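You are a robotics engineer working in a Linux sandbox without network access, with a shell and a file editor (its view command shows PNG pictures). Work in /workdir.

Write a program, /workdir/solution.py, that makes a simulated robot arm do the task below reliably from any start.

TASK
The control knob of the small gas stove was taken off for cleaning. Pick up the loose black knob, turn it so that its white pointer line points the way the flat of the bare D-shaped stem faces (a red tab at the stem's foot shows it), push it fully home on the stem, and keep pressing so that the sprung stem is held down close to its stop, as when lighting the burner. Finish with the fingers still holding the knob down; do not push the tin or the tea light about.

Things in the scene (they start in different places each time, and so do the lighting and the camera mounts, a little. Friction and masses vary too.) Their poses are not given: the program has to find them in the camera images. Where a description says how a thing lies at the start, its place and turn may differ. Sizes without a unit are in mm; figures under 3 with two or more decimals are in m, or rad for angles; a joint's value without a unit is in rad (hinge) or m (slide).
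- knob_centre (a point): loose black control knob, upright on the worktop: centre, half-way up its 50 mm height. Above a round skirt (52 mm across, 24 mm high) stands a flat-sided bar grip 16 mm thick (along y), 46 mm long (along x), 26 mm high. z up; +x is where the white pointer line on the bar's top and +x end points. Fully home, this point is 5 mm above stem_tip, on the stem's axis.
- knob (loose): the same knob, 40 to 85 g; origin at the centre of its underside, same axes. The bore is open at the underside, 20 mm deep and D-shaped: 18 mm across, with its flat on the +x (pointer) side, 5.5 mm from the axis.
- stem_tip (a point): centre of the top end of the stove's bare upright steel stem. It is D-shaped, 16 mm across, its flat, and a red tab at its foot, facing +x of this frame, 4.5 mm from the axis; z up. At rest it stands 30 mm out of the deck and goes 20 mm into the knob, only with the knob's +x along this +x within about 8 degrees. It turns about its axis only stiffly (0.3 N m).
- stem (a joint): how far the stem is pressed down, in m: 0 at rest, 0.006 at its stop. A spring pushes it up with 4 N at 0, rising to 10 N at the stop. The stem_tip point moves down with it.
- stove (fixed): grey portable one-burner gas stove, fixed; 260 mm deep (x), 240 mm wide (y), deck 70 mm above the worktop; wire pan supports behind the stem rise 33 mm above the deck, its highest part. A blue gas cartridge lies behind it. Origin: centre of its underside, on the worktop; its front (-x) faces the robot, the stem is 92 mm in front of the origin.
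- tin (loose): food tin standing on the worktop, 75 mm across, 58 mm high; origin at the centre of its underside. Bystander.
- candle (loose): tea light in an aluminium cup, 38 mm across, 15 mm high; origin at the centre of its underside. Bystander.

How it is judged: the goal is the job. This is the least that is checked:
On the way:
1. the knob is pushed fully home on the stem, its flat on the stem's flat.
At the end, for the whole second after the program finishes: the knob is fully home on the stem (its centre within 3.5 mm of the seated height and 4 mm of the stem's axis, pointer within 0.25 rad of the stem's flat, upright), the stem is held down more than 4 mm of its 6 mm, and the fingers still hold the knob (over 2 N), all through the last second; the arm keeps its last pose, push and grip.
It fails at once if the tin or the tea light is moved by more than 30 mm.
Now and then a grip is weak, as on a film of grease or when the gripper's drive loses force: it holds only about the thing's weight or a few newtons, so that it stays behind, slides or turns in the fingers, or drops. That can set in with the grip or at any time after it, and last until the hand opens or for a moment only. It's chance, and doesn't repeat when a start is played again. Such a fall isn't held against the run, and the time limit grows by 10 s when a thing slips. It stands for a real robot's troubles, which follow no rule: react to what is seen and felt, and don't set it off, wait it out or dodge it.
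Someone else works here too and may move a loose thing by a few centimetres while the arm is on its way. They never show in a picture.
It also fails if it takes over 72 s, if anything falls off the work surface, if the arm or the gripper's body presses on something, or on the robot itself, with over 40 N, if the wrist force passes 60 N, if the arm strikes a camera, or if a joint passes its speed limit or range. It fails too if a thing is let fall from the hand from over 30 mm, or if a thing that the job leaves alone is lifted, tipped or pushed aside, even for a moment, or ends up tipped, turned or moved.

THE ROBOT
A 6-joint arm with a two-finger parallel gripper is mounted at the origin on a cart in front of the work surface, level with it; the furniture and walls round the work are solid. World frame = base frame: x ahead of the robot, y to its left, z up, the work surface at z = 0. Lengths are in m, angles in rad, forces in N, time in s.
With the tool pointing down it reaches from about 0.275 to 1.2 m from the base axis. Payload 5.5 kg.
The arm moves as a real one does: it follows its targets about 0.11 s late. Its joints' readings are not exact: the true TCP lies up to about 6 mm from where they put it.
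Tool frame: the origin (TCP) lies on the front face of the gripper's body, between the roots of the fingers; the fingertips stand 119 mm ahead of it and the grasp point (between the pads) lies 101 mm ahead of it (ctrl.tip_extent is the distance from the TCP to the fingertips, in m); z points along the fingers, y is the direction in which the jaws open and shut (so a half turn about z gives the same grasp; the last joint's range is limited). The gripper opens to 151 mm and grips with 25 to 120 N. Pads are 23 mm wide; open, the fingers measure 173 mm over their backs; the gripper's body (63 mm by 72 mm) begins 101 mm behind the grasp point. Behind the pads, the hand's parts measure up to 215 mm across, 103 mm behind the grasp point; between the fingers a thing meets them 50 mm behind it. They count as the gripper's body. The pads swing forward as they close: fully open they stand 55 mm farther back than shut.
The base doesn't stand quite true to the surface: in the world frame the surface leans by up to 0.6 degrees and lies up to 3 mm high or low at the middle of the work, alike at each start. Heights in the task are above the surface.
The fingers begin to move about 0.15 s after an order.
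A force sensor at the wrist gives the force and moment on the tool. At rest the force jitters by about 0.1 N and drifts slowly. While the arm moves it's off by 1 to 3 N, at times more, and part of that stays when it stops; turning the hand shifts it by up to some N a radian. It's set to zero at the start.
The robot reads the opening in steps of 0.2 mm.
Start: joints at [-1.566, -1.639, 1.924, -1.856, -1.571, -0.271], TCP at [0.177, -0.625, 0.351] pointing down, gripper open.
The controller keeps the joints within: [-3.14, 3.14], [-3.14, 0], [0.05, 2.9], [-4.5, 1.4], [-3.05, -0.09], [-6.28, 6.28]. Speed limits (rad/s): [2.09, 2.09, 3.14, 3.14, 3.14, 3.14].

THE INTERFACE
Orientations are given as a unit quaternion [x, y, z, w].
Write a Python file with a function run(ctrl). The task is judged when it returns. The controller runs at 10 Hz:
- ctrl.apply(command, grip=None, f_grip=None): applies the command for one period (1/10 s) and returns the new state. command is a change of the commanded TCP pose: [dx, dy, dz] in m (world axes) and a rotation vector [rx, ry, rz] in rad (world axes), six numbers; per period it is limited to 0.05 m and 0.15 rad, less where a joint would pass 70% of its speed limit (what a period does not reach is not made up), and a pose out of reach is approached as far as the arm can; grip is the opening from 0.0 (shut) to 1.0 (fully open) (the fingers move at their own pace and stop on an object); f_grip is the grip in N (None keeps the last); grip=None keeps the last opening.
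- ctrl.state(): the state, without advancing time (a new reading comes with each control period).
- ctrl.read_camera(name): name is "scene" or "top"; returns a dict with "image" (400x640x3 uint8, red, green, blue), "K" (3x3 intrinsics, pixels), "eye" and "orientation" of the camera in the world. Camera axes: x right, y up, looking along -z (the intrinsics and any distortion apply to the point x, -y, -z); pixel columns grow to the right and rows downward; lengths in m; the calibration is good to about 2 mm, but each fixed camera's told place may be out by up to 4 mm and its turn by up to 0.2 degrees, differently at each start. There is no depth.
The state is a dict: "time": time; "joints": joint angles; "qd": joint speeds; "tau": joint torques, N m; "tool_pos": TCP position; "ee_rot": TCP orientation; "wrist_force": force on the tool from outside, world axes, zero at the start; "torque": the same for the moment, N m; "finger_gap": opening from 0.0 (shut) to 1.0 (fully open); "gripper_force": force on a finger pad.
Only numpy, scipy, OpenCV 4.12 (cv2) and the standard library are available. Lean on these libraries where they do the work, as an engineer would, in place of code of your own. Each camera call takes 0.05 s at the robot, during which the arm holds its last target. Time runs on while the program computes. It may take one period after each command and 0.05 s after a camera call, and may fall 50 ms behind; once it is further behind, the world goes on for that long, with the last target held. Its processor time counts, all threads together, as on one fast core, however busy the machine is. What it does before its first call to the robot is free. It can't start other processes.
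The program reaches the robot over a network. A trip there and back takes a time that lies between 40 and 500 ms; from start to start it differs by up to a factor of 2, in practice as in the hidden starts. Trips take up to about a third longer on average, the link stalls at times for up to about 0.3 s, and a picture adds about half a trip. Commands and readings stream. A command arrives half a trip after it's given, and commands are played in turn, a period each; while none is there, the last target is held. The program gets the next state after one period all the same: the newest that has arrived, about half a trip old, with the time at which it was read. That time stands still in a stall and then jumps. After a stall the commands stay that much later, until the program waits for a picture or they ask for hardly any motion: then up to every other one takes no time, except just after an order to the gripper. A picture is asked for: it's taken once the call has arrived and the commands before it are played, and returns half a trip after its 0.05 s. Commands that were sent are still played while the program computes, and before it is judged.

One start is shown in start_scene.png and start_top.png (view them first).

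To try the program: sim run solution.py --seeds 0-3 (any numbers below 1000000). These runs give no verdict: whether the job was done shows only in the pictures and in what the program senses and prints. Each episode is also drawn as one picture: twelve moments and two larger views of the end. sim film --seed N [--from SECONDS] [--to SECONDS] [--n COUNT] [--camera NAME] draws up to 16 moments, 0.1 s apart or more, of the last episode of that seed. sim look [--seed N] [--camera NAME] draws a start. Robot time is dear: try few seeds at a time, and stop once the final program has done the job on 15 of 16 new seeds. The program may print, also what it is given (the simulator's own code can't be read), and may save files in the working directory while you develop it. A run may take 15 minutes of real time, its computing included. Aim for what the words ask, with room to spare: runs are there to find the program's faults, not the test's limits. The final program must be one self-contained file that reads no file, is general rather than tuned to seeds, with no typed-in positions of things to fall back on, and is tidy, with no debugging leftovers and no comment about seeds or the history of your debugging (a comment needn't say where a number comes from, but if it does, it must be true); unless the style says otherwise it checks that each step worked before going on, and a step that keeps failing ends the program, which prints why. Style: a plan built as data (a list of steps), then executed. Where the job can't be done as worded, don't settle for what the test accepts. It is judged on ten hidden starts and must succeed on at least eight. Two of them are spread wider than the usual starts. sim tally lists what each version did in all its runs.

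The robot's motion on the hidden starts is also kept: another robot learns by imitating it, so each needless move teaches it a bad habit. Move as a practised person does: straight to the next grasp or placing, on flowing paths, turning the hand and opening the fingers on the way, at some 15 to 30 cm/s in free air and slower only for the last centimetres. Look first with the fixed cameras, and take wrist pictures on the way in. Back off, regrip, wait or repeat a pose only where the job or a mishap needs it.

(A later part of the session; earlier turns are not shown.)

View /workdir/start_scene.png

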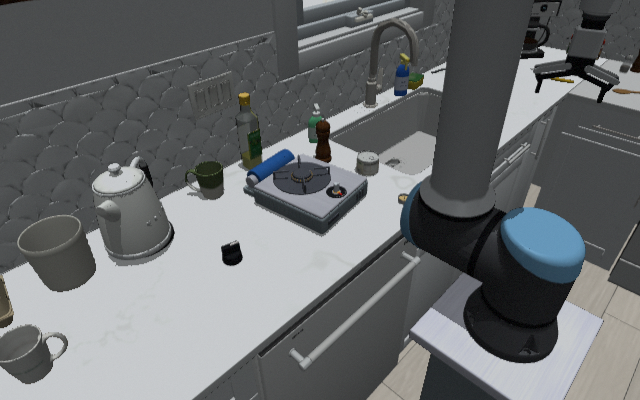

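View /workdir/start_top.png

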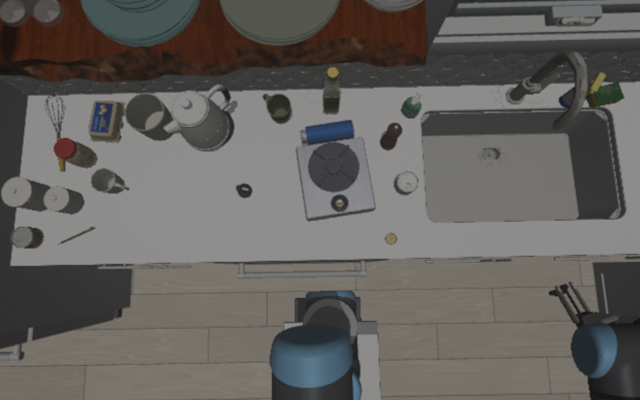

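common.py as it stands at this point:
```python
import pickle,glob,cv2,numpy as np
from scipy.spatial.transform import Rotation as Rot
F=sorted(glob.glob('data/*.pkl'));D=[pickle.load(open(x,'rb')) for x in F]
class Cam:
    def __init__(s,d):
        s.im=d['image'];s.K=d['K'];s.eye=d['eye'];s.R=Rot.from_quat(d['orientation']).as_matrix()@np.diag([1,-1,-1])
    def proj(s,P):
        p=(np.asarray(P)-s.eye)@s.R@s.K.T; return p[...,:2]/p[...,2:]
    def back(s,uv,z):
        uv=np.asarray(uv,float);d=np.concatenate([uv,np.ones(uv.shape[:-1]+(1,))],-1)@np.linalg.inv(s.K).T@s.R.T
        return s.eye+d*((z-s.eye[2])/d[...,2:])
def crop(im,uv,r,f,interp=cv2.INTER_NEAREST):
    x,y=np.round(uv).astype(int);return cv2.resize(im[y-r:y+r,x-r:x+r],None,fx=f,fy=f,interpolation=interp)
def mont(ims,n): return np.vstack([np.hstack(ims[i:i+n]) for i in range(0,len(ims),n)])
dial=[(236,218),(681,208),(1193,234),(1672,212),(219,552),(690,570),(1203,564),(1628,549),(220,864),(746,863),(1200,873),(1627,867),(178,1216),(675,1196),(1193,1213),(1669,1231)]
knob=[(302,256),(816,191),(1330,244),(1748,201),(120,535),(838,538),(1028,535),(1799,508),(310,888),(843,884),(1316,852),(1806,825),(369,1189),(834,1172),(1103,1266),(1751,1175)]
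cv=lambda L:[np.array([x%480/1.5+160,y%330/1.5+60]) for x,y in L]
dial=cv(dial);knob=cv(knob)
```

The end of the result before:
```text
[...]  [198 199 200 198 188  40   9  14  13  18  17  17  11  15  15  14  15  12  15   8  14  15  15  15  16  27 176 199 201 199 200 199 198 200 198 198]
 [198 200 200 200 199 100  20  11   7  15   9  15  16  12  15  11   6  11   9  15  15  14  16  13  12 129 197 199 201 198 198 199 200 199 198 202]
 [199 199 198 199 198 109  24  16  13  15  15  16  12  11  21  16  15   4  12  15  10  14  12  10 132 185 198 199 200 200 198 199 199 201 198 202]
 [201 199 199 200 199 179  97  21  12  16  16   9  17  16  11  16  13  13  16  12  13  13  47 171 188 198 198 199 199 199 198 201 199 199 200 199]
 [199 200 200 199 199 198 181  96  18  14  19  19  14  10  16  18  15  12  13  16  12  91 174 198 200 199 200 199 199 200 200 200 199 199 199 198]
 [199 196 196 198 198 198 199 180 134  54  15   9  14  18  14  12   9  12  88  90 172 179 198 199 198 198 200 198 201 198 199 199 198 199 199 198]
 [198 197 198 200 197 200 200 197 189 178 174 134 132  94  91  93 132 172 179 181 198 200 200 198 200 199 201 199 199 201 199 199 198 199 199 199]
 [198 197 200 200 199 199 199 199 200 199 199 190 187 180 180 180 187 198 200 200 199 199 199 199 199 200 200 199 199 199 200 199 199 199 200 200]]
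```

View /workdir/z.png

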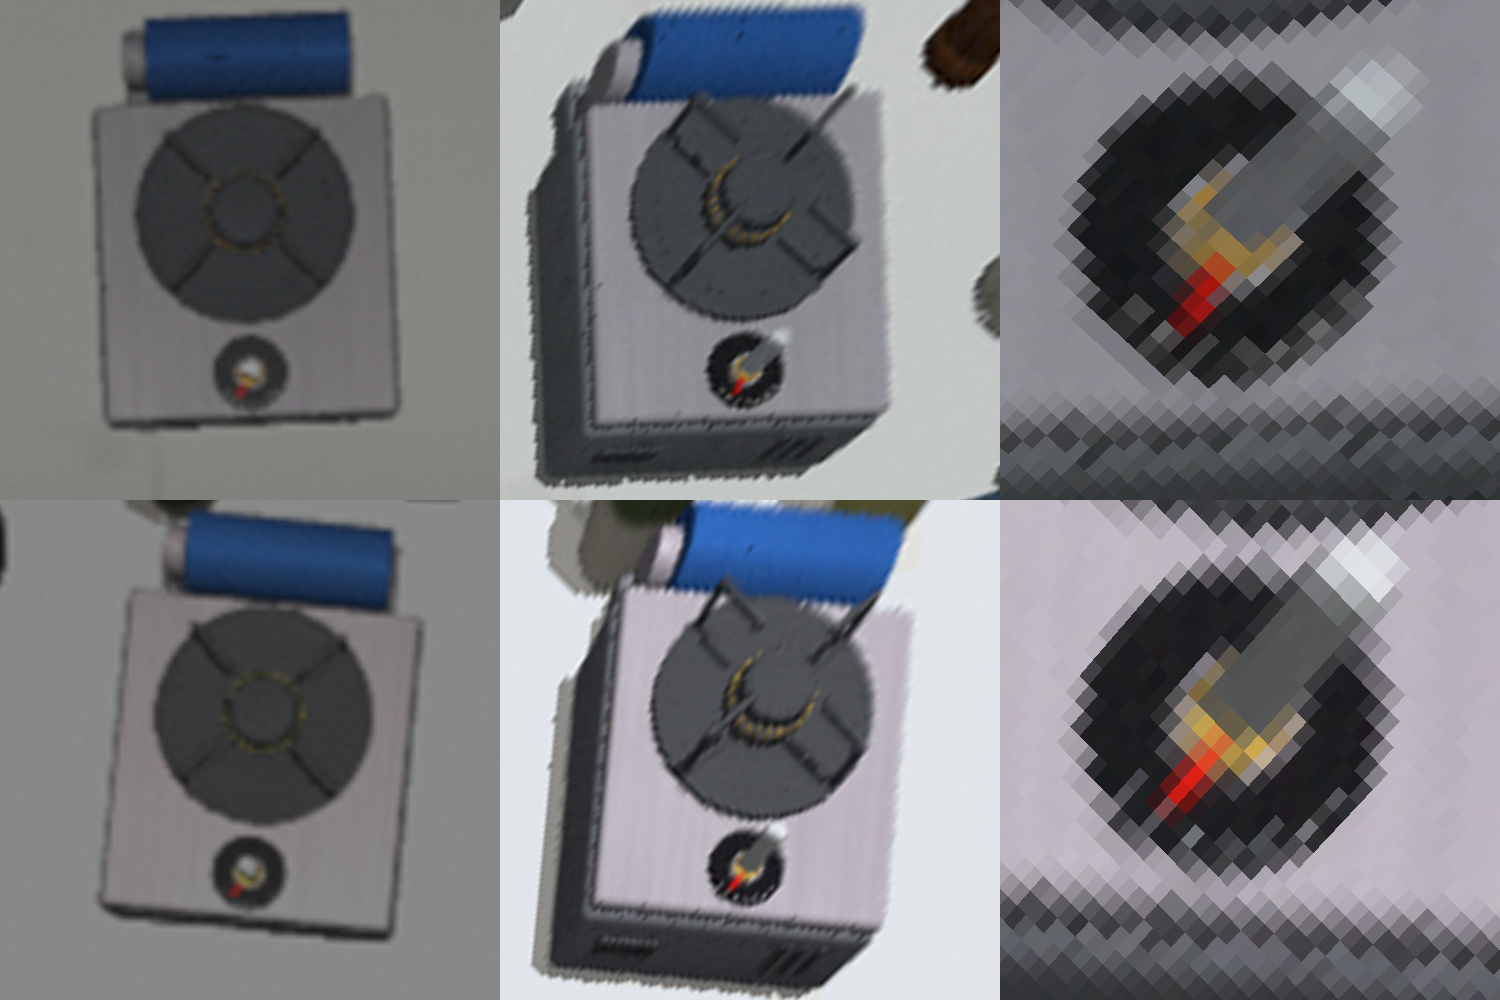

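```bash
cd /workdir; cat > perc.py <<'E'
import numpy as np, cv2
from scipy.ndimage import map_coordinates
from scipy.optimize import least_squares
from scipy.spatial.transform import Rotation

SKIRT_R, SKIRT_H, KNOB_H = 0.026, 0.024, 0.050
BAR_L, BAR_T = 0.046, 0.016
DECK_Z, TIP_Z = 0.070, 0.100
DIAL_R, PLATE_R, PLATE_BACK = 0.030, 0.088, 0.127
POINTER = [0.0,0.003]

def unit(a):
    return np.stack([np.cos(a), np.sin(a), np.zeros_like(a)], -1)

def box(x, y, z):
    return np.array([[a, b, c] for a in x for b in y for c in z])

def place(points, origin, yaw):
    return Rotation.from_euler("z", yaw).apply(points) + origin

class View:
    def __init__(self, shot):
        self.rgb = shot["image"].astype(np.float32)
        self.grey = self.rgb.mean(2)
        self.K, self.eye = np.asarray(shot["K"]), np.asarray(shot["eye"])
        self.R = Rotation.from_quat(shot["orientation"]).as_matrix() * [1, -1, -1]
    def project(self, points):
        p = (points - self.eye) @ self.R @ self.K.T
        return p[..., :2] / p[..., 2:]
    def lift(self, uv, z):
        ray = np.concatenate([uv, np.ones_like(uv[..., :1])], -1) @ np.linalg.inv(self.K).T @ self.R.T
        return self.eye + ray * (z - self.eye[2]) / ray[..., 2:]
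    def sample(self, uv):
        return map_coordinates(self.grey, [uv[..., 1], uv[..., 0]], order=1, mode="nearest")
    def plan(self, xs, ys, z, res):
        x, y = np.meshgrid(np.arange(*xs, res), np.arange(*ys, res), indexing="ij")
        grid = np.stack([x, y, np.full_like(x, z)], -1)
        return grid, cv2.remap(self.rgb, self.project(grid).astype(np.float32), None, cv2.INTER_LINEAR, borderMode=cv2.BORDER_REPLICATE)

def edges(view, uv, normal, reach):
    t = np.linspace(-reach, reach, 25)
    prof = view.sample(uv[:, None] + t[:, None] * normal[:, None])
    dark = np.median(prof[:, :8].min(1))
    light = prof[:, -5:].mean(1)
    mid = (dark + light) / 2
    below = prof < mid[:, None]
    i = np.clip(len(t) - 1 - np.argmax(below[:, ::-1], 1), 0, len(t) - 2)
    rows = np.arange(len(uv))
    a, b = prof[rows, i], prof[rows, i + 1]
    contrast = light - dark
    ok = below.any(1) & (b > a) & (contrast > max(10, 0.4 * np.percentile(contrast, 75)))
    return t[i] + (t[1] - t[0]) * (mid - a) / np.maximum(b - a, 1e-3), ok

def fit_outline(view, outline, centre, reaches):
    centre = np.array(centre, float)
    for reach in reaches:
        pts, along = outline(centre)
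        uv = view.project(pts)
        tan = view.project(pts + 1e-3 * along) - uv
        n = np.stack([-tan[:, 1], tan[:, 0]], 1) / np.linalg.norm(tan, axis=1, keepdims=True)
        n *= np.sign(np.sum(n * (uv - uv.mean(0)), 1, keepdims=True))
        off, ok = edges(view, uv, n, reach)
        A = np.c_[n, np.ones(len(n))][ok]
        f = least_squares(lambda p: A @ p - off[ok], np.zeros(3), jac=lambda p: A, loss="cauchy", f_scale=0.2)
        centre = view.lift(view.project(centre) + f.x[:2], centre[2])
    return centre, np.sum(np.abs(f.fun) < 0.35) / len(uv), f.x[2], np.median(np.abs(f.fun))

def ring(r):
    a = np.linspace(0, 2 * np.pi, 72, endpoint=False)
    return lambda c: (c + r * unit(a), unit(a + np.pi / 2))

def disc_kernel(bands, res):
    n = int(max(b[1] for b in bands) / res)
    r = res * np.hypot(*np.mgrid[-n:n + 1, -n:n + 1])
    return sum(w * m / m.sum() for lo, hi, w in bands for m in [(r >= lo) & (r < hi)]).astype(np.float32)

def redness(rgb):
    return rgb[..., 0] - rgb[..., 1] - 2*np.maximum(rgb[..., 1] - rgb[..., 2], 0)*0.5

def find_dial(top):
    res = 0.003
    grid, rgb = top.plan((0.3, 0.85), (-0.55, 0.65), DECK_Z, res)
    g = np.log(rgb.mean(2) + 10)
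    mean = lambda im, lo, hi: cv2.filter2D(im, -1, disc_kernel([(lo, hi, 1)], res))
    dark = mean(g, 0.016, 0.027)
    score = np.minimum(mean(g, 0.032, 0.038), mean(g, 0, 0.009)) - dark
    red = cv2.dilate(redness(rgb), np.ones((15, 15)))
    score = score * np.clip(red / 20, 0, 1)
    i = np.unravel_index(score.argmax(), score.shape)
    s2=score.copy(); s2[np.linalg.norm(grid-grid[i],axis=-1)<.04]=0
    return grid[i], score[i], s2.max()

def tab_angle(view, c, z):
    grid, rgb = view.plan((c[0] - .03, c[0] + .03), (c[1] - .03, c[1] + .03), z, 0.0005)
    d = (grid - c)[..., :2]
    r = np.linalg.norm(d, axis=-1)
    red = redness(rgb) * (r > 0.013) * (r < 0.028)
    w = np.maximum(red - 0.3 * red.max(), 0)
    v = (w[..., None] * d).sum((0, 1)) / w.sum()
    return np.arctan2(v[1], v[0]), np.linalg.norm(v), red.max()
E
cat > t1.py <<'E'
from common import *
from perc import *
import time
np.set_printoptions(precision=2,suppress=True,linewidth=200)
for d in D:
    t0=time.process_time()
    t=View(d['top'][0]);s=View(d['scene'][0])
    c,sc,s2=find_dial(t)
    ct,q1,g1,m1=fit_outline(t,ring(DIAL_R),c,(2.5,2,2))
    cs,q2,g2,m2=fit_outline(s,ring(DIAL_R),ct,(5,3,2,2))
    a=np.linspace(-.7,.7,57);pts=ct+PLATE_BACK*unit(a)
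    rim=lambda r:t.sample(t.project(pts[:,None]+r*unit(np.arange(36)*np.pi/18))).mean(1)
    p0=pts[np.argmax(rim(PLATE_R+.006)-rim(PLATE_R-.006))]
    pt,q3,g3,m3=fit_outline(t,ring(PLATE_R),p0,(3,2))
    at=tab_angle(t,ct,.072);A=[np.degrees(tab_angle(s,cs,z)[0])%360 for z in (.07,.072,.074)]
    print('%.2f %.2f'%(sc,s2),(ct*1e3)[:2],(cs-ct)[:2]*1e3,np.array([q1,g1,m1,q2,g2,m2,q3,g3]),'%.1f'%(np.linalg.norm(pt-ct)*1e3),'%.1f %.1f %.0f'%(np.degrees(at[0])%360,at[1]*1e3,at[2]),np.array(A)-np.degrees(at[0])%360,'%.3f'%(time.process_time()-t0))
E
OMP_NUM_THREADS=1 python3 t1.py
```

```text
0.95 0.22 [509.11  31.93] [0.62 1.02] [ 0.89 -0.32  0.08  0.92 -0.07  0.09  0.82 -0.09] 126.5 179.4 17.6 70 [ 5.49 -0.85 -6.28] 0.054
0.94 0.16 [564.75 128.43] [-11.1    0.95] [ 0.86 -0.28  0.09  0.93  0.01  0.08  0.83 -0.05] 126.8 188.4 17.4 79 [ 6.45 -0.19 -5.89] 0.040
0.91 0.13 [512.3   35.16] [3.32 0.76] [ 0.94 -0.32  0.09  0.99  0.07  0.06  0.82 -0.18] 126.3 176.2 17.6 70 [ 7.86  1.62 -3.96] 0.041
0.71 0.26 [545.09  62.93] [-9.75  3.44] [ 0.92 -0.28  0.08  0.94 -0.08  0.07  0.85 -0.07] 126.6 201.8 17.7 63 [ 9.46  0.78 -6.98] 0.038
0.78 0.11 [510.28  53.22] [-8.06  4.08] [ 0.92 -0.25  0.06  0.94  0.    0.1   0.82 -0.02] 126.8 159.2 17.6 61 [ 3.62  0.1  -2.93] 0.037
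0.69 0.12 [478.73  79.08] [-1.96  1.05] [ 0.83 -0.27  0.12  0.9   0.06  0.07  0.86 -0.11] 126.6 171.5 17.7 59 [ 5.03 -0.27 -4.69] 0.037
0.66 0.11 [488.84  24.07] [1.27 4.39] [ 0.89 -0.23  0.09  0.92  0.05  0.1   0.86 -0.07] 126.6 156.0 17.5 73 [ 1.6  -1.76 -4.49] 0.036
0.51 0.11 [526.67 152.61] [-5.26 -1.06] [ 0.88 -0.18  0.08  0.99 -0.09  0.09  0.85 -0.07] 127.0 173.7 17.6 56 [ 4.08 -0.56 -4.41] 0.037
0.78 0.17 [561.89  67.72] [-1.55 -2.59] [ 0.96 -0.34  0.07  0.94  0.05  0.1   0.86 -0.12] 126.5 161.2 18.0 79 [ 5.55  1.48 -1.83] 0.036
0.51 0.12 [556.72 -39.05] [2.42 1.79] [ 0.96 -0.23  0.1   0.97  0.03  0.08  0.86 -0.01] 126.8 208.9 17.0 49 [13.88  4.19 -5.25] 0.037
0.63 0.11 [528.13  36.  ] [-4.74  0.09] [ 0.89 -0.24  0.09  0.94 -0.02  0.09  0.86 -0.02] 126.7 145.9 17.6 57 [ 1.53 -0.32 -1.75] 0.034
0.85 0.13 [554.18 148.96] [-10.51   7.86] [ 0.92 -0.35  0.11  0.9  -0.14  0.09  0.79 -0.  ] 126.6 176.7 18.2 69 [ 3.8  -0.84 -4.78] 0.039
0.74 0.14 [519.16 161.33] [4.89 0.93] [ 0.94 -0.28  0.09  0.94  0.12  0.09  0.83 -0.09] 126.8 212.1 17.6 72 [ 8.79  0.88 -6.44] 0.035
0.78 0.17 [563.73 129.49] [3.63 2.34] [ 0.89 -0.27  0.08  0.96 -0.02  0.09  0.83 -0.19] 126.3 144.9 18.1 67 [-0.64 -1.2  -1.63] 0.036
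1.04 0.17 [534.32  47.04] [0.24 2.79] [ 0.83 -0.39  0.07  0.79 -0.1   0.11  0.82 -0.03] 126.1 144.6 18.0 64 [-0.08 -1.26 -2.2 ] 0.037
0.91 0.13 [493.45  58.71] [0.68 0.61] [ 0.9  -0.32  0.1   0.93  0.05  0.07  0.83 -0.13] 126.6 199.3 18.0 80 [ 9.28  0.84 -6.84] 0.035
```

```bash
cd /workdir; cat >> perc.py <<'E'

def knob_parts(g=(0.026,0.026,0.0,0.003,0.023)):
    a = unit(np.arange(32) * np.pi / 16)
    skirt = np.r_[g[0] * a, g[1] * a + [0, 0, SKIRT_H]]
    bar = box((-BAR_L / 2, BAR_L / 2), (-BAR_T / 2, BAR_T / 2), (SKIRT_H, KNOB_H))
    line = box((g[2], g[4]), (-g[3], g[3]), (KNOB_H,))
    end = box((BAR_L / 2,), (-g[3]*.7, g[3]*.7), (SKIRT_H+.002, KNOB_H))
    return skirt, bar, line, end
PARTS=knob_parts()
def paint(view, corner, size, solids, blur, S=6):
    canvas = np.zeros((size * S, size * S), np.uint8)
    for pts, value in solids:
        uv = ((view.project(pts) - corner + 0.5) * S - 0.5) * 16
        cv2.fillConvexPoly(canvas, cv2.convexHull(np.round(uv).astype(np.int32)), value, cv2.LINE_8, 4)
    small = cv2.resize(canvas, (size, size), interpolation=cv2.INTER_AREA).astype(np.float32) / 255
    return cv2.GaussianBlur(small, (5, 5), blur)

def draw_knob(view, corner, size, pos, yaw, blur, parts=None):
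    R=Rotation.from_euler('z',yaw).as_matrix()
    skirt, bar, line, end = (p@R.T+pos for p in (parts or PARTS))
    solids = [(skirt, 255), (bar, 255), (line, 0)]
    if (view.eye - end[0]) @ R[:,0] > 0:
        solids.append((end, 100))
    return paint(view, corner, size, solids, blur)

def find_knob(top,dial,syaw):
    res = 0.003
    grid, rgb = top.plan((0.3, 0.8), (-0.55, 0.65), SKIRT_H, res)
    g = np.log(rgb.mean(2) + 10)
    mean = lambda im, lo, hi: cv2.filter2D(im, -1, disc_kernel([(lo, hi, 1)], res))
    lid = cv2.morphologyEx(g, cv2.MORPH_CLOSE, cv2.getStructuringElement(cv2.MORPH_ELLIPSE,(25,25)))
    score = mean(lid-g, 0, 0.024) - mean(lid-g, 0.033, 0.045)
    out=[]
    for k in range(4):
        i = np.unravel_index(score.argmax(), score.shape)
        out.append((grid[i],score[i]))
        score[np.linalg.norm(grid-grid[i],axis=-1)<.05]=0
    return out
E
cat > t2.py <<'E'
from common import *
from perc import *
import time
np.set_printoptions(precision=3,suppress=True,linewidth=200)
o=[]
def fit(v,pos,yaw,blur,free):
    size=36;corner=np.round(v.project(pos+[0,0,.025])-size/2).astype(int)
    im=v.grey[corner[1]:corner[1]+size,corner[0]:corner[0]+size]
    lo=np.percentile(im,6);hi=np.percentile(im,70);dk=np.clip((hi-im)/(hi-lo),0,1)
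    if yaw is None:
        ys=np.arange(24)*np.pi/12;yaw=ys[np.argmin([((draw_knob(v,corner,size,pos,y,blur)-dk)**2).sum() for y in ys])]
    def mod(p): return draw_knob(v,corner,size,pos+[p[0]*1e-3,p[1]*1e-3,0],yaw+p[2]*.04,blur*(1+p[8]*.1),knob_parts(np.array([.026,.026,0,.003,.023])+p[3:8]*1e-3))
    r=lambda p:(mod(p)-dk).ravel()
    jac=lambda p:np.stack([(r(p+e*.5)-r(p-e*.5)) for e in np.eye(9)],1)
    f=least_squares(r,np.zeros(9),jac,loss='cauchy',f_scale=.2,max_nfev=25)
    o.extend([cv2.resize(x,None,fx=4,fy=4,interpolation=0) for x in (dk,mod(f.x),.5+mod(f.x)-dk)])
    return f.x,np.degrees(yaw+f.x[2]*.04)%360,pos+[f.x[0]*1e-3,f.x[1]*1e-3,0]
for d,uv in zip(D,knob):
    t=View(d['top'][0]);s=View(d['scene'][0])
    c=find_knob(t,0,0);P=t.lift(uv,.025)
    print([('%.2f'%sc,p[:2],np.linalg.norm(p-P)<.01) for p,sc in c])
    P[2]=0
    x,yaw,P=fit(t,P,None,.7,1);print('   ',x[3:],yaw)
    x,yaw,P=fit(s,P,np.radians(yaw),.4,1);print('   ',x[3:],yaw,x[:2])
cv2.imwrite('z.png',np.clip(mont(o,12)*255,0,255))
E
OMP_NUM_THREADS=1 python3 t2.py
```

View /workdir/z.png

```text
[('1.23', array([ 0.426, -0.118]), np.True_), ('1.22', array([ 0.798, -0.256]), np.False_), ('0.67', array([0.519, 0.032]), np.False_), ('0.32', array([0.747, 0.53 ]), np.False_)]
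    [-0.702 -2.424  1.011  1.05   0.133 -1.239] 354.24779904138643
    [-1.431 -2.417  1.133  1.898  0.63   4.102] 347.84178987401447 [0.586 3.118]
[('1.17', array([ 0.612, -0.181]), np.True_), ('0.71', array([0.576, 0.131]), np.False_), ('0.62', array([0.798, 0.005]), np.False_), ('0.32', array([0.798, 0.365]), np.False_)]
    [-2.246 -2.479 -0.18   0.993 -2.894 -1.079] 190.17639517624855
    [-1.943 -1.846 -7.269 -1.235  7.111  2.641] 181.7157548561217 [-12.192   3.856]
[('1.21', array([ 0.483, -0.277]), np.True_), ('0.82', array([ 0.798, -0.262]), np.False_), ('0.73', array([0.522, 0.035]), np.False_), ('0.35', array([0.798, 0.371]), np.False_)]
    [-2.63  -1.918  0.014  0.537 -1.645 -1.062] 221.48077789419136
    [-0.348 -2.344 -0.415  0.86  -2.318  2.916] 213.4688393452437 [ 6.252 -2.894]
[('1.27', array([ 0.798, -0.253]), np.False_), ('1.22', array([ 0.579, -0.115]), np.True_), ('0.66', array([0.555, 0.065]), np.False_), ('0.60', array([0.798, 0.029]), np.False_)]
    [-0.962 -1.628  1.158  0.532 -1.129 -0.787] 304.5274053433744
    [-1.475 -3.037  3.098 -0.226  0.681  4.867] 305.0749000076159 [-11.212   6.121]
[('1.13', array([0.558, 0.281]), np.True_), ('0.56', array([0.519, 0.053]), np.False_), ('0.38', array([ 0.615, -0.25 ]), np.False_), ('0.34', array([0.798, 0.377]), np.False_)]
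    [-3.987 -0.759  2.387  0.896 -2.009 -1.112] 119.70888792958907
    [-1.277 -2.953 -1.516 -1.09   2.048  1.269] 132.28986839459634 [-6.372  5.14 ]
[('1.25', array([ 0.798, -0.196]), np.False_), ('1.00', array([ 0.546, -0.271]), np.True_), ('0.49', array([0.486, 0.08 ]), np.False_), ('0.31', array([0.798, 0.521]), np.False_)]
    [ 0.665 -4.646 -2.065  0.572  1.328 -0.494] 6.5706188796999285
    [ 0.605 -2.988 -0.41   0.831  0.526  3.817] 359.6885342137075 [-2.67   0.452]
[('1.05', array([0.564, 0.434]), np.True_), ('0.58', array([ 0.798, -0.22 ]), np.False_), ('0.47', array([0.498, 0.023]), np.False_), ('0.34', array([ 0.738, -0.034]), np.False_)]
    [-1.784 -2.448 -1.713  0.657 -3.117 -1.865] 259.20229549101856
    [-1.563 -1.717 -1.08   1.268  1.789  3.112] 264.9696636201623 [0.42  6.211]
[('0.74', array([ 0.624, -0.241]), np.True_), ('0.49', array([0.537, 0.155]), np.False_), ('0.27', array([0.798, 0.374]), np.False_), ('0.24', array([ 0.417, -0.202]), np.False_)]
    [-0.497 -2.393 -1.684 -0.152 -3.243 -1.027] 162.87180080513605
    [-0.462 -3.701 -3.397  0.225 -2.434  3.273] 156.86897583384285 [-6.677 -0.309]
[('1.10', array([ 0.516, -0.142]), np.True_), ('0.78', array([ 0.798, -0.034]), np.False_), ('0.74', array([0.573, 0.068]), np.False_), ('0.31', array([0.798, 0.377]), np.False_)]
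    [-1.    -3.126 -1.091  0.052 -2.189 -1.562] 48.2917382958288
    [-0.859 -1.727 -0.085 -0.833  3.69   1.593] 45.735602814104595 [-1.683 -2.035]
[('0.80', array([ 0.519, -0.268]), np.True_), ('0.53', array([ 0.567, -0.04 ]), np.False_), ('0.44', array([ 0.798, -0.121]), np.False_), ('0.25', array([0.498, 0.389]), np.False_)]
    [-0.649 -2.506  0.475  0.248 -1.002 -1.52 ] 284.46244615834865
    [-0.056 -3.444 -0.436  0.242 -2.046  1.933] 287.9392841622739 [2.459 1.571]
[('0.87', array([ 0.576, -0.232]), np.True_), ('0.72', array([ 0.798, -0.241]), np.False_), ('0.50', array([0.537, 0.035]), np.False_), ('0.24', array([0.474, 0.374]), np.False_)]
    [-0.455 -2.766  0.243  0.056 -0.281 -1.177] 297.2951576578614
    [-0.573 -3.954  0.58   0.455  1.147  2.597] 301.8945445488288 [-4.269 -0.547]
[('1.38', array([ 0.798, -0.262]), np.False_), ('1.27', array([ 0.648, -0.274]), np.True_), ('0.67', array([0.564, 0.152]), np.False_), ('0.56', array([0.489, 0.356]), np.False_)]
    [-3.196  0.398 -2.067  1.08  -4.068  0.003] 171.0962931039408
    [ 1.319 -4.971 -7.602 -0.418  8.41   6.313] 162.00620732185553 [-5.766  7.68 ]
[('1.23', array([ 0.576, -0.286]), np.True_), ('0.71', array([0.528, 0.167]), np.False_), ('0.36', array([0.798, 0.371]), np.False_), ('0.35', array([0.465, 0.419]), np.False_)]
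    [-1.666 -3.601 -0.719  0.35  -2.568 -0.916] 195.02102713845704
    [ 0.203 -2.629 -1.683  0.471 -2.729  4.043] 196.94595956781825 [ 8.148 -3.112]
[('1.48', array([ 0.798, -0.235]), np.False_), ('1.15', array([ 0.621, -0.247]), np.True_), ('0.70', array([0.576, 0.131]), np.False_), ('0.42', array([0.798, 0.038]), np.False_)]
    [-2.285 -2.191 -1.661  0.426 -3.545 -1.166] 151.00344903205237
    [-1.821 -2.823 -2.658 -4.406 -4.688  2.345] 144.00815607191186 [6.159 1.702]
[('1.24', array([0.414, 0.245]), np.True_), ('1.03', array([ 0.771, -0.256]), np.False_), ('0.79', array([0.543, 0.047]), np.False_), ('0.67', array([0.798, 0.056]), np.False_)]
    [-0.977 -1.539  1.586  1.09  -0.524  0.187] 77.58563588881296
    [-0.674 -1.916  0.256  1.376  6.2    6.627] 75.17744918448118 [0.279 5.218]
[('1.23', array([ 0.624, -0.133]), np.True_), ('0.66', array([0.501, 0.059]), np.False_), ('0.28', array([0.363, 0.11 ]), np.False_), ('0.28', array([0.798, 0.377]), np.False_)]
    [-5.215 -0.107  2.566  0.916 -2.534 -0.582] 271.0416113128518
    [-0.942 -2.037  1.621  1.428 -0.109  4.494] 265.17106798513026 [ 3.686 -1.207]
[ WARN:0@2.115] global loadsave.cpp:1063 imwrite_ Unsupported depth image for selected encoder is fallbacked to CV_8U.
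```

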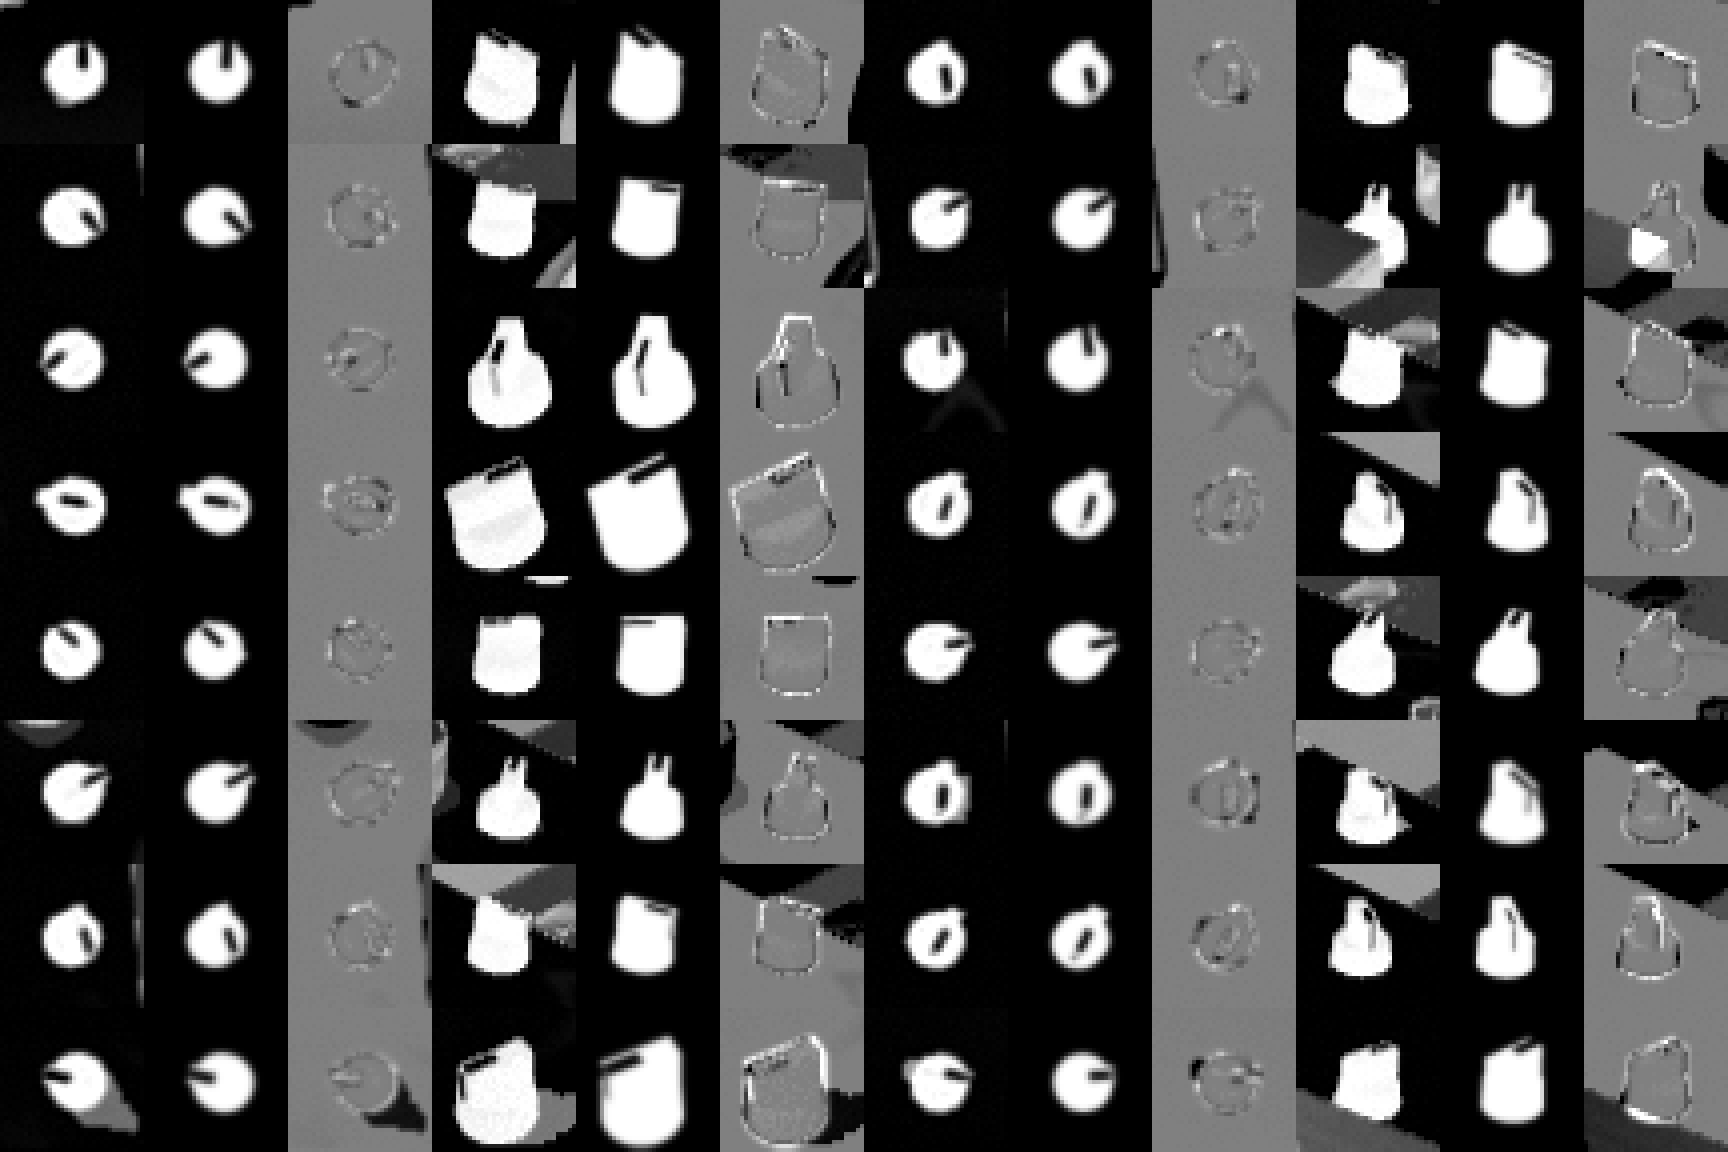

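```bash
cd /workdir; cat > t3.py <<'E'
from common import *
from perc import *
np.set_printoptions(precision=2,suppress=True,linewidth=200)
a=unit(np.arange(32)*np.pi/16)
def parts(g):
    g=g*1e-3
    skirt=np.r_[g[0]*a,g[1]*a+[0,0,SKIRT_H]]
    bar=box((-g[2],g[2]),(-g[3],g[3]),(SKIRT_H,g[8]))
    line=box((g[4],g[5]),(-g[6],g[6]),(g[8],g[8]+g[7]))
    end=box((g[5],),(-g[9],g[9]),(SKIRT_H+.002,g[8]))
    return skirt,bar,line,end
def lm(r,n,it=8):
    p=np.zeros(n)
    for k in range(it):
        e=r(p);w=1/np.sqrt(1+(e/.2)**2);J=np.stack([r(p+d*.4)-r(p-d*.4) for d in np.eye(n)],1)/.8
        J*=w[:,None];p-=np.linalg.solve(J.T@J+1e-3*np.eye(n),J.T@(e*w))
    return p,np.log1p((r(p)/.2)**2).sum()
Y=[354,190,221,304,120,6,259,162,48,284,297,171,195,151,77,271];res={}
for cam,b0 in (('top',.7),('scene',.35)):
    items=[]
    for d,uv,y in zip(D,knob,Y):
        t=View(d['top'][0]);v=View(d[cam][0]);pos=t.lift(uv,.025)*[1,1,0]
        size=36;corner=np.round(v.project(pos+[0,0,.025])-size/2).astype(int)
        im=v.grey[corner[1]:corner[1]+size,corner[0]:corner[0]+size]
        lo=np.percentile(im,6);hi=np.percentile(im,70);dk=np.clip((hi-im)/(hi-lo),0,1)
        items.append([v,corner,dk,np.array([pos[0],pos[1],np.radians(y)])])
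    g=np.array([25,24,23,8,0,23,3,.5,50,2.]);b=b0
    R=lambda it,q,g,b:(draw_knob(it[0],it[1],36,np.r_[q[:2],0],q[2],b,parts(g))-it[2]).ravel()
    sc=np.array([1e-3,1e-3,.05])
    for k in range(6):
        for it in items: it[3]=it[3]+lm(lambda p:R(it,it[3]+p*sc,g,b),3)[0]*sc
        p,c=lm(lambda p:np.concatenate([R(it,it[3],g+p[:10],b+p[10]*.1) for it in items]),11,3);g=g+p[:10];b+=p[10]*.1
    print(cam,g,b,c);res[cam]=np.array([it[3] for it in items])
print(np.degrees(res['top'][:,2]-res['scene'][:,2]))
E
OMP_NUM_THREADS=1 python3 t3.py
```

```text
top [25.25 22.96 21.66  6.92  0.21 20.04  3.36  2.64 48.51  1.37] 0.6131249415312198 928.8423
scene [25.46 23.34 22.16  6.73  0.43 22.88  2.26  2.07 48.77  1.4 ] 0.48819106568458065 6459.9517
[ -2.09  -0.24 -13.29   1.35   2.18  -4.62  -3.     2.32   7.32  -1.     0.06   1.85  -0.06   2.09  -0.12  -4.23]
```

```bash
cd /workdir; mkdir -p logs; cat > logwrap.py <<'E'

import pickle as _pk, traceback as _tb
_run = run
class _Log:
    def __init__(s, c): s.c=c; s.tip_extent=c.tip_extent; s.rows=[]; s.pics=[]
    def state(s): return s.c.state()
    def apply(s, cmd, grip=None, f_grip=None):
        st=s.c.apply(cmd, grip=grip, f_grip=f_grip); s.rows.append((np.array(cmd),grip,f_grip,st)); return st
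    def read_camera(s, n):
        d=s.c.read_camera(n); s.pics.append((n,d,s.c.state(),len(s.rows))); return d
def run(ctrl):
    l=_Log(ctrl)
    try: _run(l)
    except Exception: print(_tb.format_exc())
    finally:
        k='%05d'%int(abs(l.pics[0][1]['eye'][0])*1e8%1e5); print('log',k)
        _pk.dump((l.rows,l.pics),open('logs/%s.pkl'%k,'wb'))
E
cat > e1.py <<'E'
def fit_knob(views,pos,yaw=None):
    P=[]
    for v,blur in views:
        size=36;corner=np.round(v.project(pos+[0,0,.025])-size/2).astype(int)
        im=v.grey[corner[1]:corner[1]+size,corner[0]:corner[0]+size]
        lo=np.percentile(im,6);hi=np.percentile(im,70);P.append((v,corner,np.clip((hi-im)/(hi-lo),0,1),blur))
    v,corner,dk,blur=P[0]
    ys=np.arange(24)*np.pi/12;yaw=ys[np.argmin([((draw_knob(v,corner,36,pos,y,blur)-dk)**2).sum() for y in ys])]
    r=lambda p:(draw_knob(v,corner,36,pos+[p[0]*1e-3,p[1]*1e-3,0],yaw+p[2]*.05,blur)-dk).ravel()
    f=least_squares(r,np.zeros(3),lambda p:np.stack([(r(p+e*.5)-r(p-e*.5)) for e in np.eye(3)],1),loss='cauchy',f_scale=.2,max_nfev=12)
    return pos+[f.x[0]*1e-3,f.x[1]*1e-3,0],yaw+f.x[2]*.05
wrap=lambda a:(a+np.pi)%(2*np.pi)-np.pi
def skirt_outline(view):
    def o(c):
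        f=np.arctan2(*(view.eye-c)[1::-1])
        a=f+np.linspace(-1.45,1.45,40);h=np.linspace(.003,.016,8)
        pts=[c+.026*unit(a)];al=[unit(a+np.pi/2)]
        for s in (-1,1):
            u=unit(np.array(f+s*np.pi/2))
            pts.append(c+(.026-h[:,None]*2/24)*u+h[:,None]*[0,0,1]);al.append(np.tile([0,0,1.]-u*2/24,(8,1)))
        return np.concatenate(pts),np.concatenate(al)
    return o
def run(ctrl):
    s=ctrl.state();pos=s['tool_pos'].copy();R=Rotation.from_quat(s['ee_rot']).as_matrix();st={'p':pos,'y':np.arctan2(R[1,0],R[0,0])}
    def go(p,y,T,grip=None,hold=0):
        n=int(T*10);p0,y0=st['p'].copy(),st['y']
        for k in range(1,n+1):
            u=k/n;u=u*u*(3-2*u);q=p0+(p-p0)*u;w=y0+(y-y0)*u
            ctrl.apply(np.r_[q-st['p'],0,0,w-st['y']],grip=grip);st['p']=q;st['y']=w
        for k in range(hold): ctrl.apply(np.zeros(6))
    t=View(ctrl.read_camera('top'));s=View(ctrl.read_camera('scene'))
    c=find_dial(t)[0];ct=fit_outline(t,ring(DIAL_R),c,(2.5,2,2))[0];cs=fit_outline(s,ring(DIAL_R),ct,(5,3,2,2))[0]
    tab=tab_angle(t,ct,.072)[0]
    k=[p for p,sc in find_knob(t,0,0) if p[0]<.72 and np.linalg.norm(p-ct)>.12][0]*[1,1,0]
    k,ky=fit_knob([(t,.62)],k)
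    turn=wrap(tab-ky);y=st['y']+wrap(2*(ky-st['y']))/2
    print(k,ky,ct,cs,tab,turn)
    Z=lambda z:np.array([0,0,z+.1187])
    go(k+Z(.125),y,3.5,grip=.32,hold=2);ctrl.read_camera('scene');ctrl.read_camera('top')
    go(k+Z(.036),y,1.2)
    for i in range(12):ctrl.apply(np.zeros(6),grip=0,f_grip=60)
    ctrl.read_camera('scene')
    go(k+Z(.156),y,1.)
    h=ct*[1,1,0]
    go(h+Z(.156),y+turn,3.3,hold=3)
    v=View(ctrl.read_camera('scene'));ctrl.read_camera('top')
    kc,q,g,m=fit_outline(v,skirt_outline(v),cs+[0,0,.05],(7,4,2,2));print('inhand',kc-cs,q,g,m)
    h=h-(kc-cs)*[1,1,0]
    go(h+Z(.156),y+turn,.5,hold=3)
    v=View(ctrl.read_camera('scene'))
    kc,q,g,m=fit_outline(v,skirt_outline(v),cs+[0,0,.05],(7,4,2,2));print('inhand',kc-cs,q,g,m)
    go(h+Z(.141),y+turn,.5,hold=2)
    f0=ctrl.state()['wrist_force']
    for i in range(60):
        s=ctrl.apply([0,0,-.0007,0,0,0])
        if np.linalg.norm(s['wrist_force']-f0)>13:break
    for i in range(8):ctrl.apply(np.zeros(6))
    ctrl.read_camera('scene')
E
sed -i 's/^PARTS=knob_parts()/_a=unit(np.arange(32)*np.pi\/16)\nPARTS=(np.r_[.0254*_a,.0232*_a+[0,0,.024]],box((-.022,.022),(-.007,.007),(.024,.0487)),box((0.0003,.021),(-.003,.003),(.0487,.051)),box((.022,),(-.0014,.0014),(.026,.0487)))/' perc.py
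cat perc.py e1.py logwrap.py > dev.py; sim run dev.py --seeds 0-1
cat > show.py <<'E'
import pickle,sys,numpy as np
np.set_printoptions(precision=2,suppress=True,linewidth=220,floatmode='fixed',sign=' ')
rows,pics=pickle.load(open('logs/%s.pkl'%sys.argv[1],'rb'))
a=int(sys.argv[2]) if len(sys.argv)>2 else 0;b=int(sys.argv[3]) if len(sys.argv)>3 else 9999
p=pics[0][2]['tool_pos'].copy()
for i,(c,g,f,s) in enumerate(rows):
    p=p+c[:3]
    if a<=i<b:
        for n,d,st,k in pics:
            if k==i:print('   pic',n,round(st['time'],2),st['tool_pos']*1e3-[0,0,118.7])
        print(i,'%.2f'%s['time'],p*1e3-[0,0,118.7],s['tool_pos']*1e3-[0,0,118.7],'F',s['wrist_force'],'M',s['torque']*100,'gap %.1f %.1f'%(s['finger_gap']*151,s['gripper_force']),g)
E
```

```text
seed 0: ran (21.97 s, 0.07 s of it while the program computed)
  peaks (forces smoothed over 0.04 s; joint_speed as a share of its limit): {'wrist_N': 46.41, 'joint_speed': 0.23}
  printed:
    [ 0.61518463 -0.18387519  0.        ] 3.252748048072039 [0.5647542  0.12843123 0.07      ] [0.55365656 0.12937861 0.07      ] -2.994874175384572 0.03556308372297501
    inhand [-0.00081815  0.00217669  0.05      ] 0.8571428571428571 -0.027755687992574482 0.10566342310636395
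    inhand [ 2.75286399e-04 -6.61776941e-05  5.00000000e-02] 0.875 0.04232279817139495 0.0867485656694813
    log 05846
seed 1: ran (21.81 s, 0.07 s of it while the program computed)
  peaks (forces smoothed over 0.04 s; joint_speed as a share of its limit): {'wrist_N': 39.82, 'joint_speed': 0.5}
  printed:
    [ 0.42634699 -0.12100923  0.        ] 6.1847363882974395 [0.50911246 0.03192563 0.07      ] [0.50973495 0.03294811 0.07      ] 3.1311738652301173 -3.0535625230673222
    inhand [-0.01452553  0.00757513  0.05      ] 0.7857142857142857 -0.13231318601989947 0.03908254788330174
    inhand [-0.00055754  0.00053252  0.05      ] 0.8928571428571429 -0.1674695725000581 0.06818481930665392
    log 31964
seed 0 drawn, picture: /workdir/pics/film_18_0.png
seed 1 drawn, picture: /workdir/pics/film_18_1.png
2 run
```

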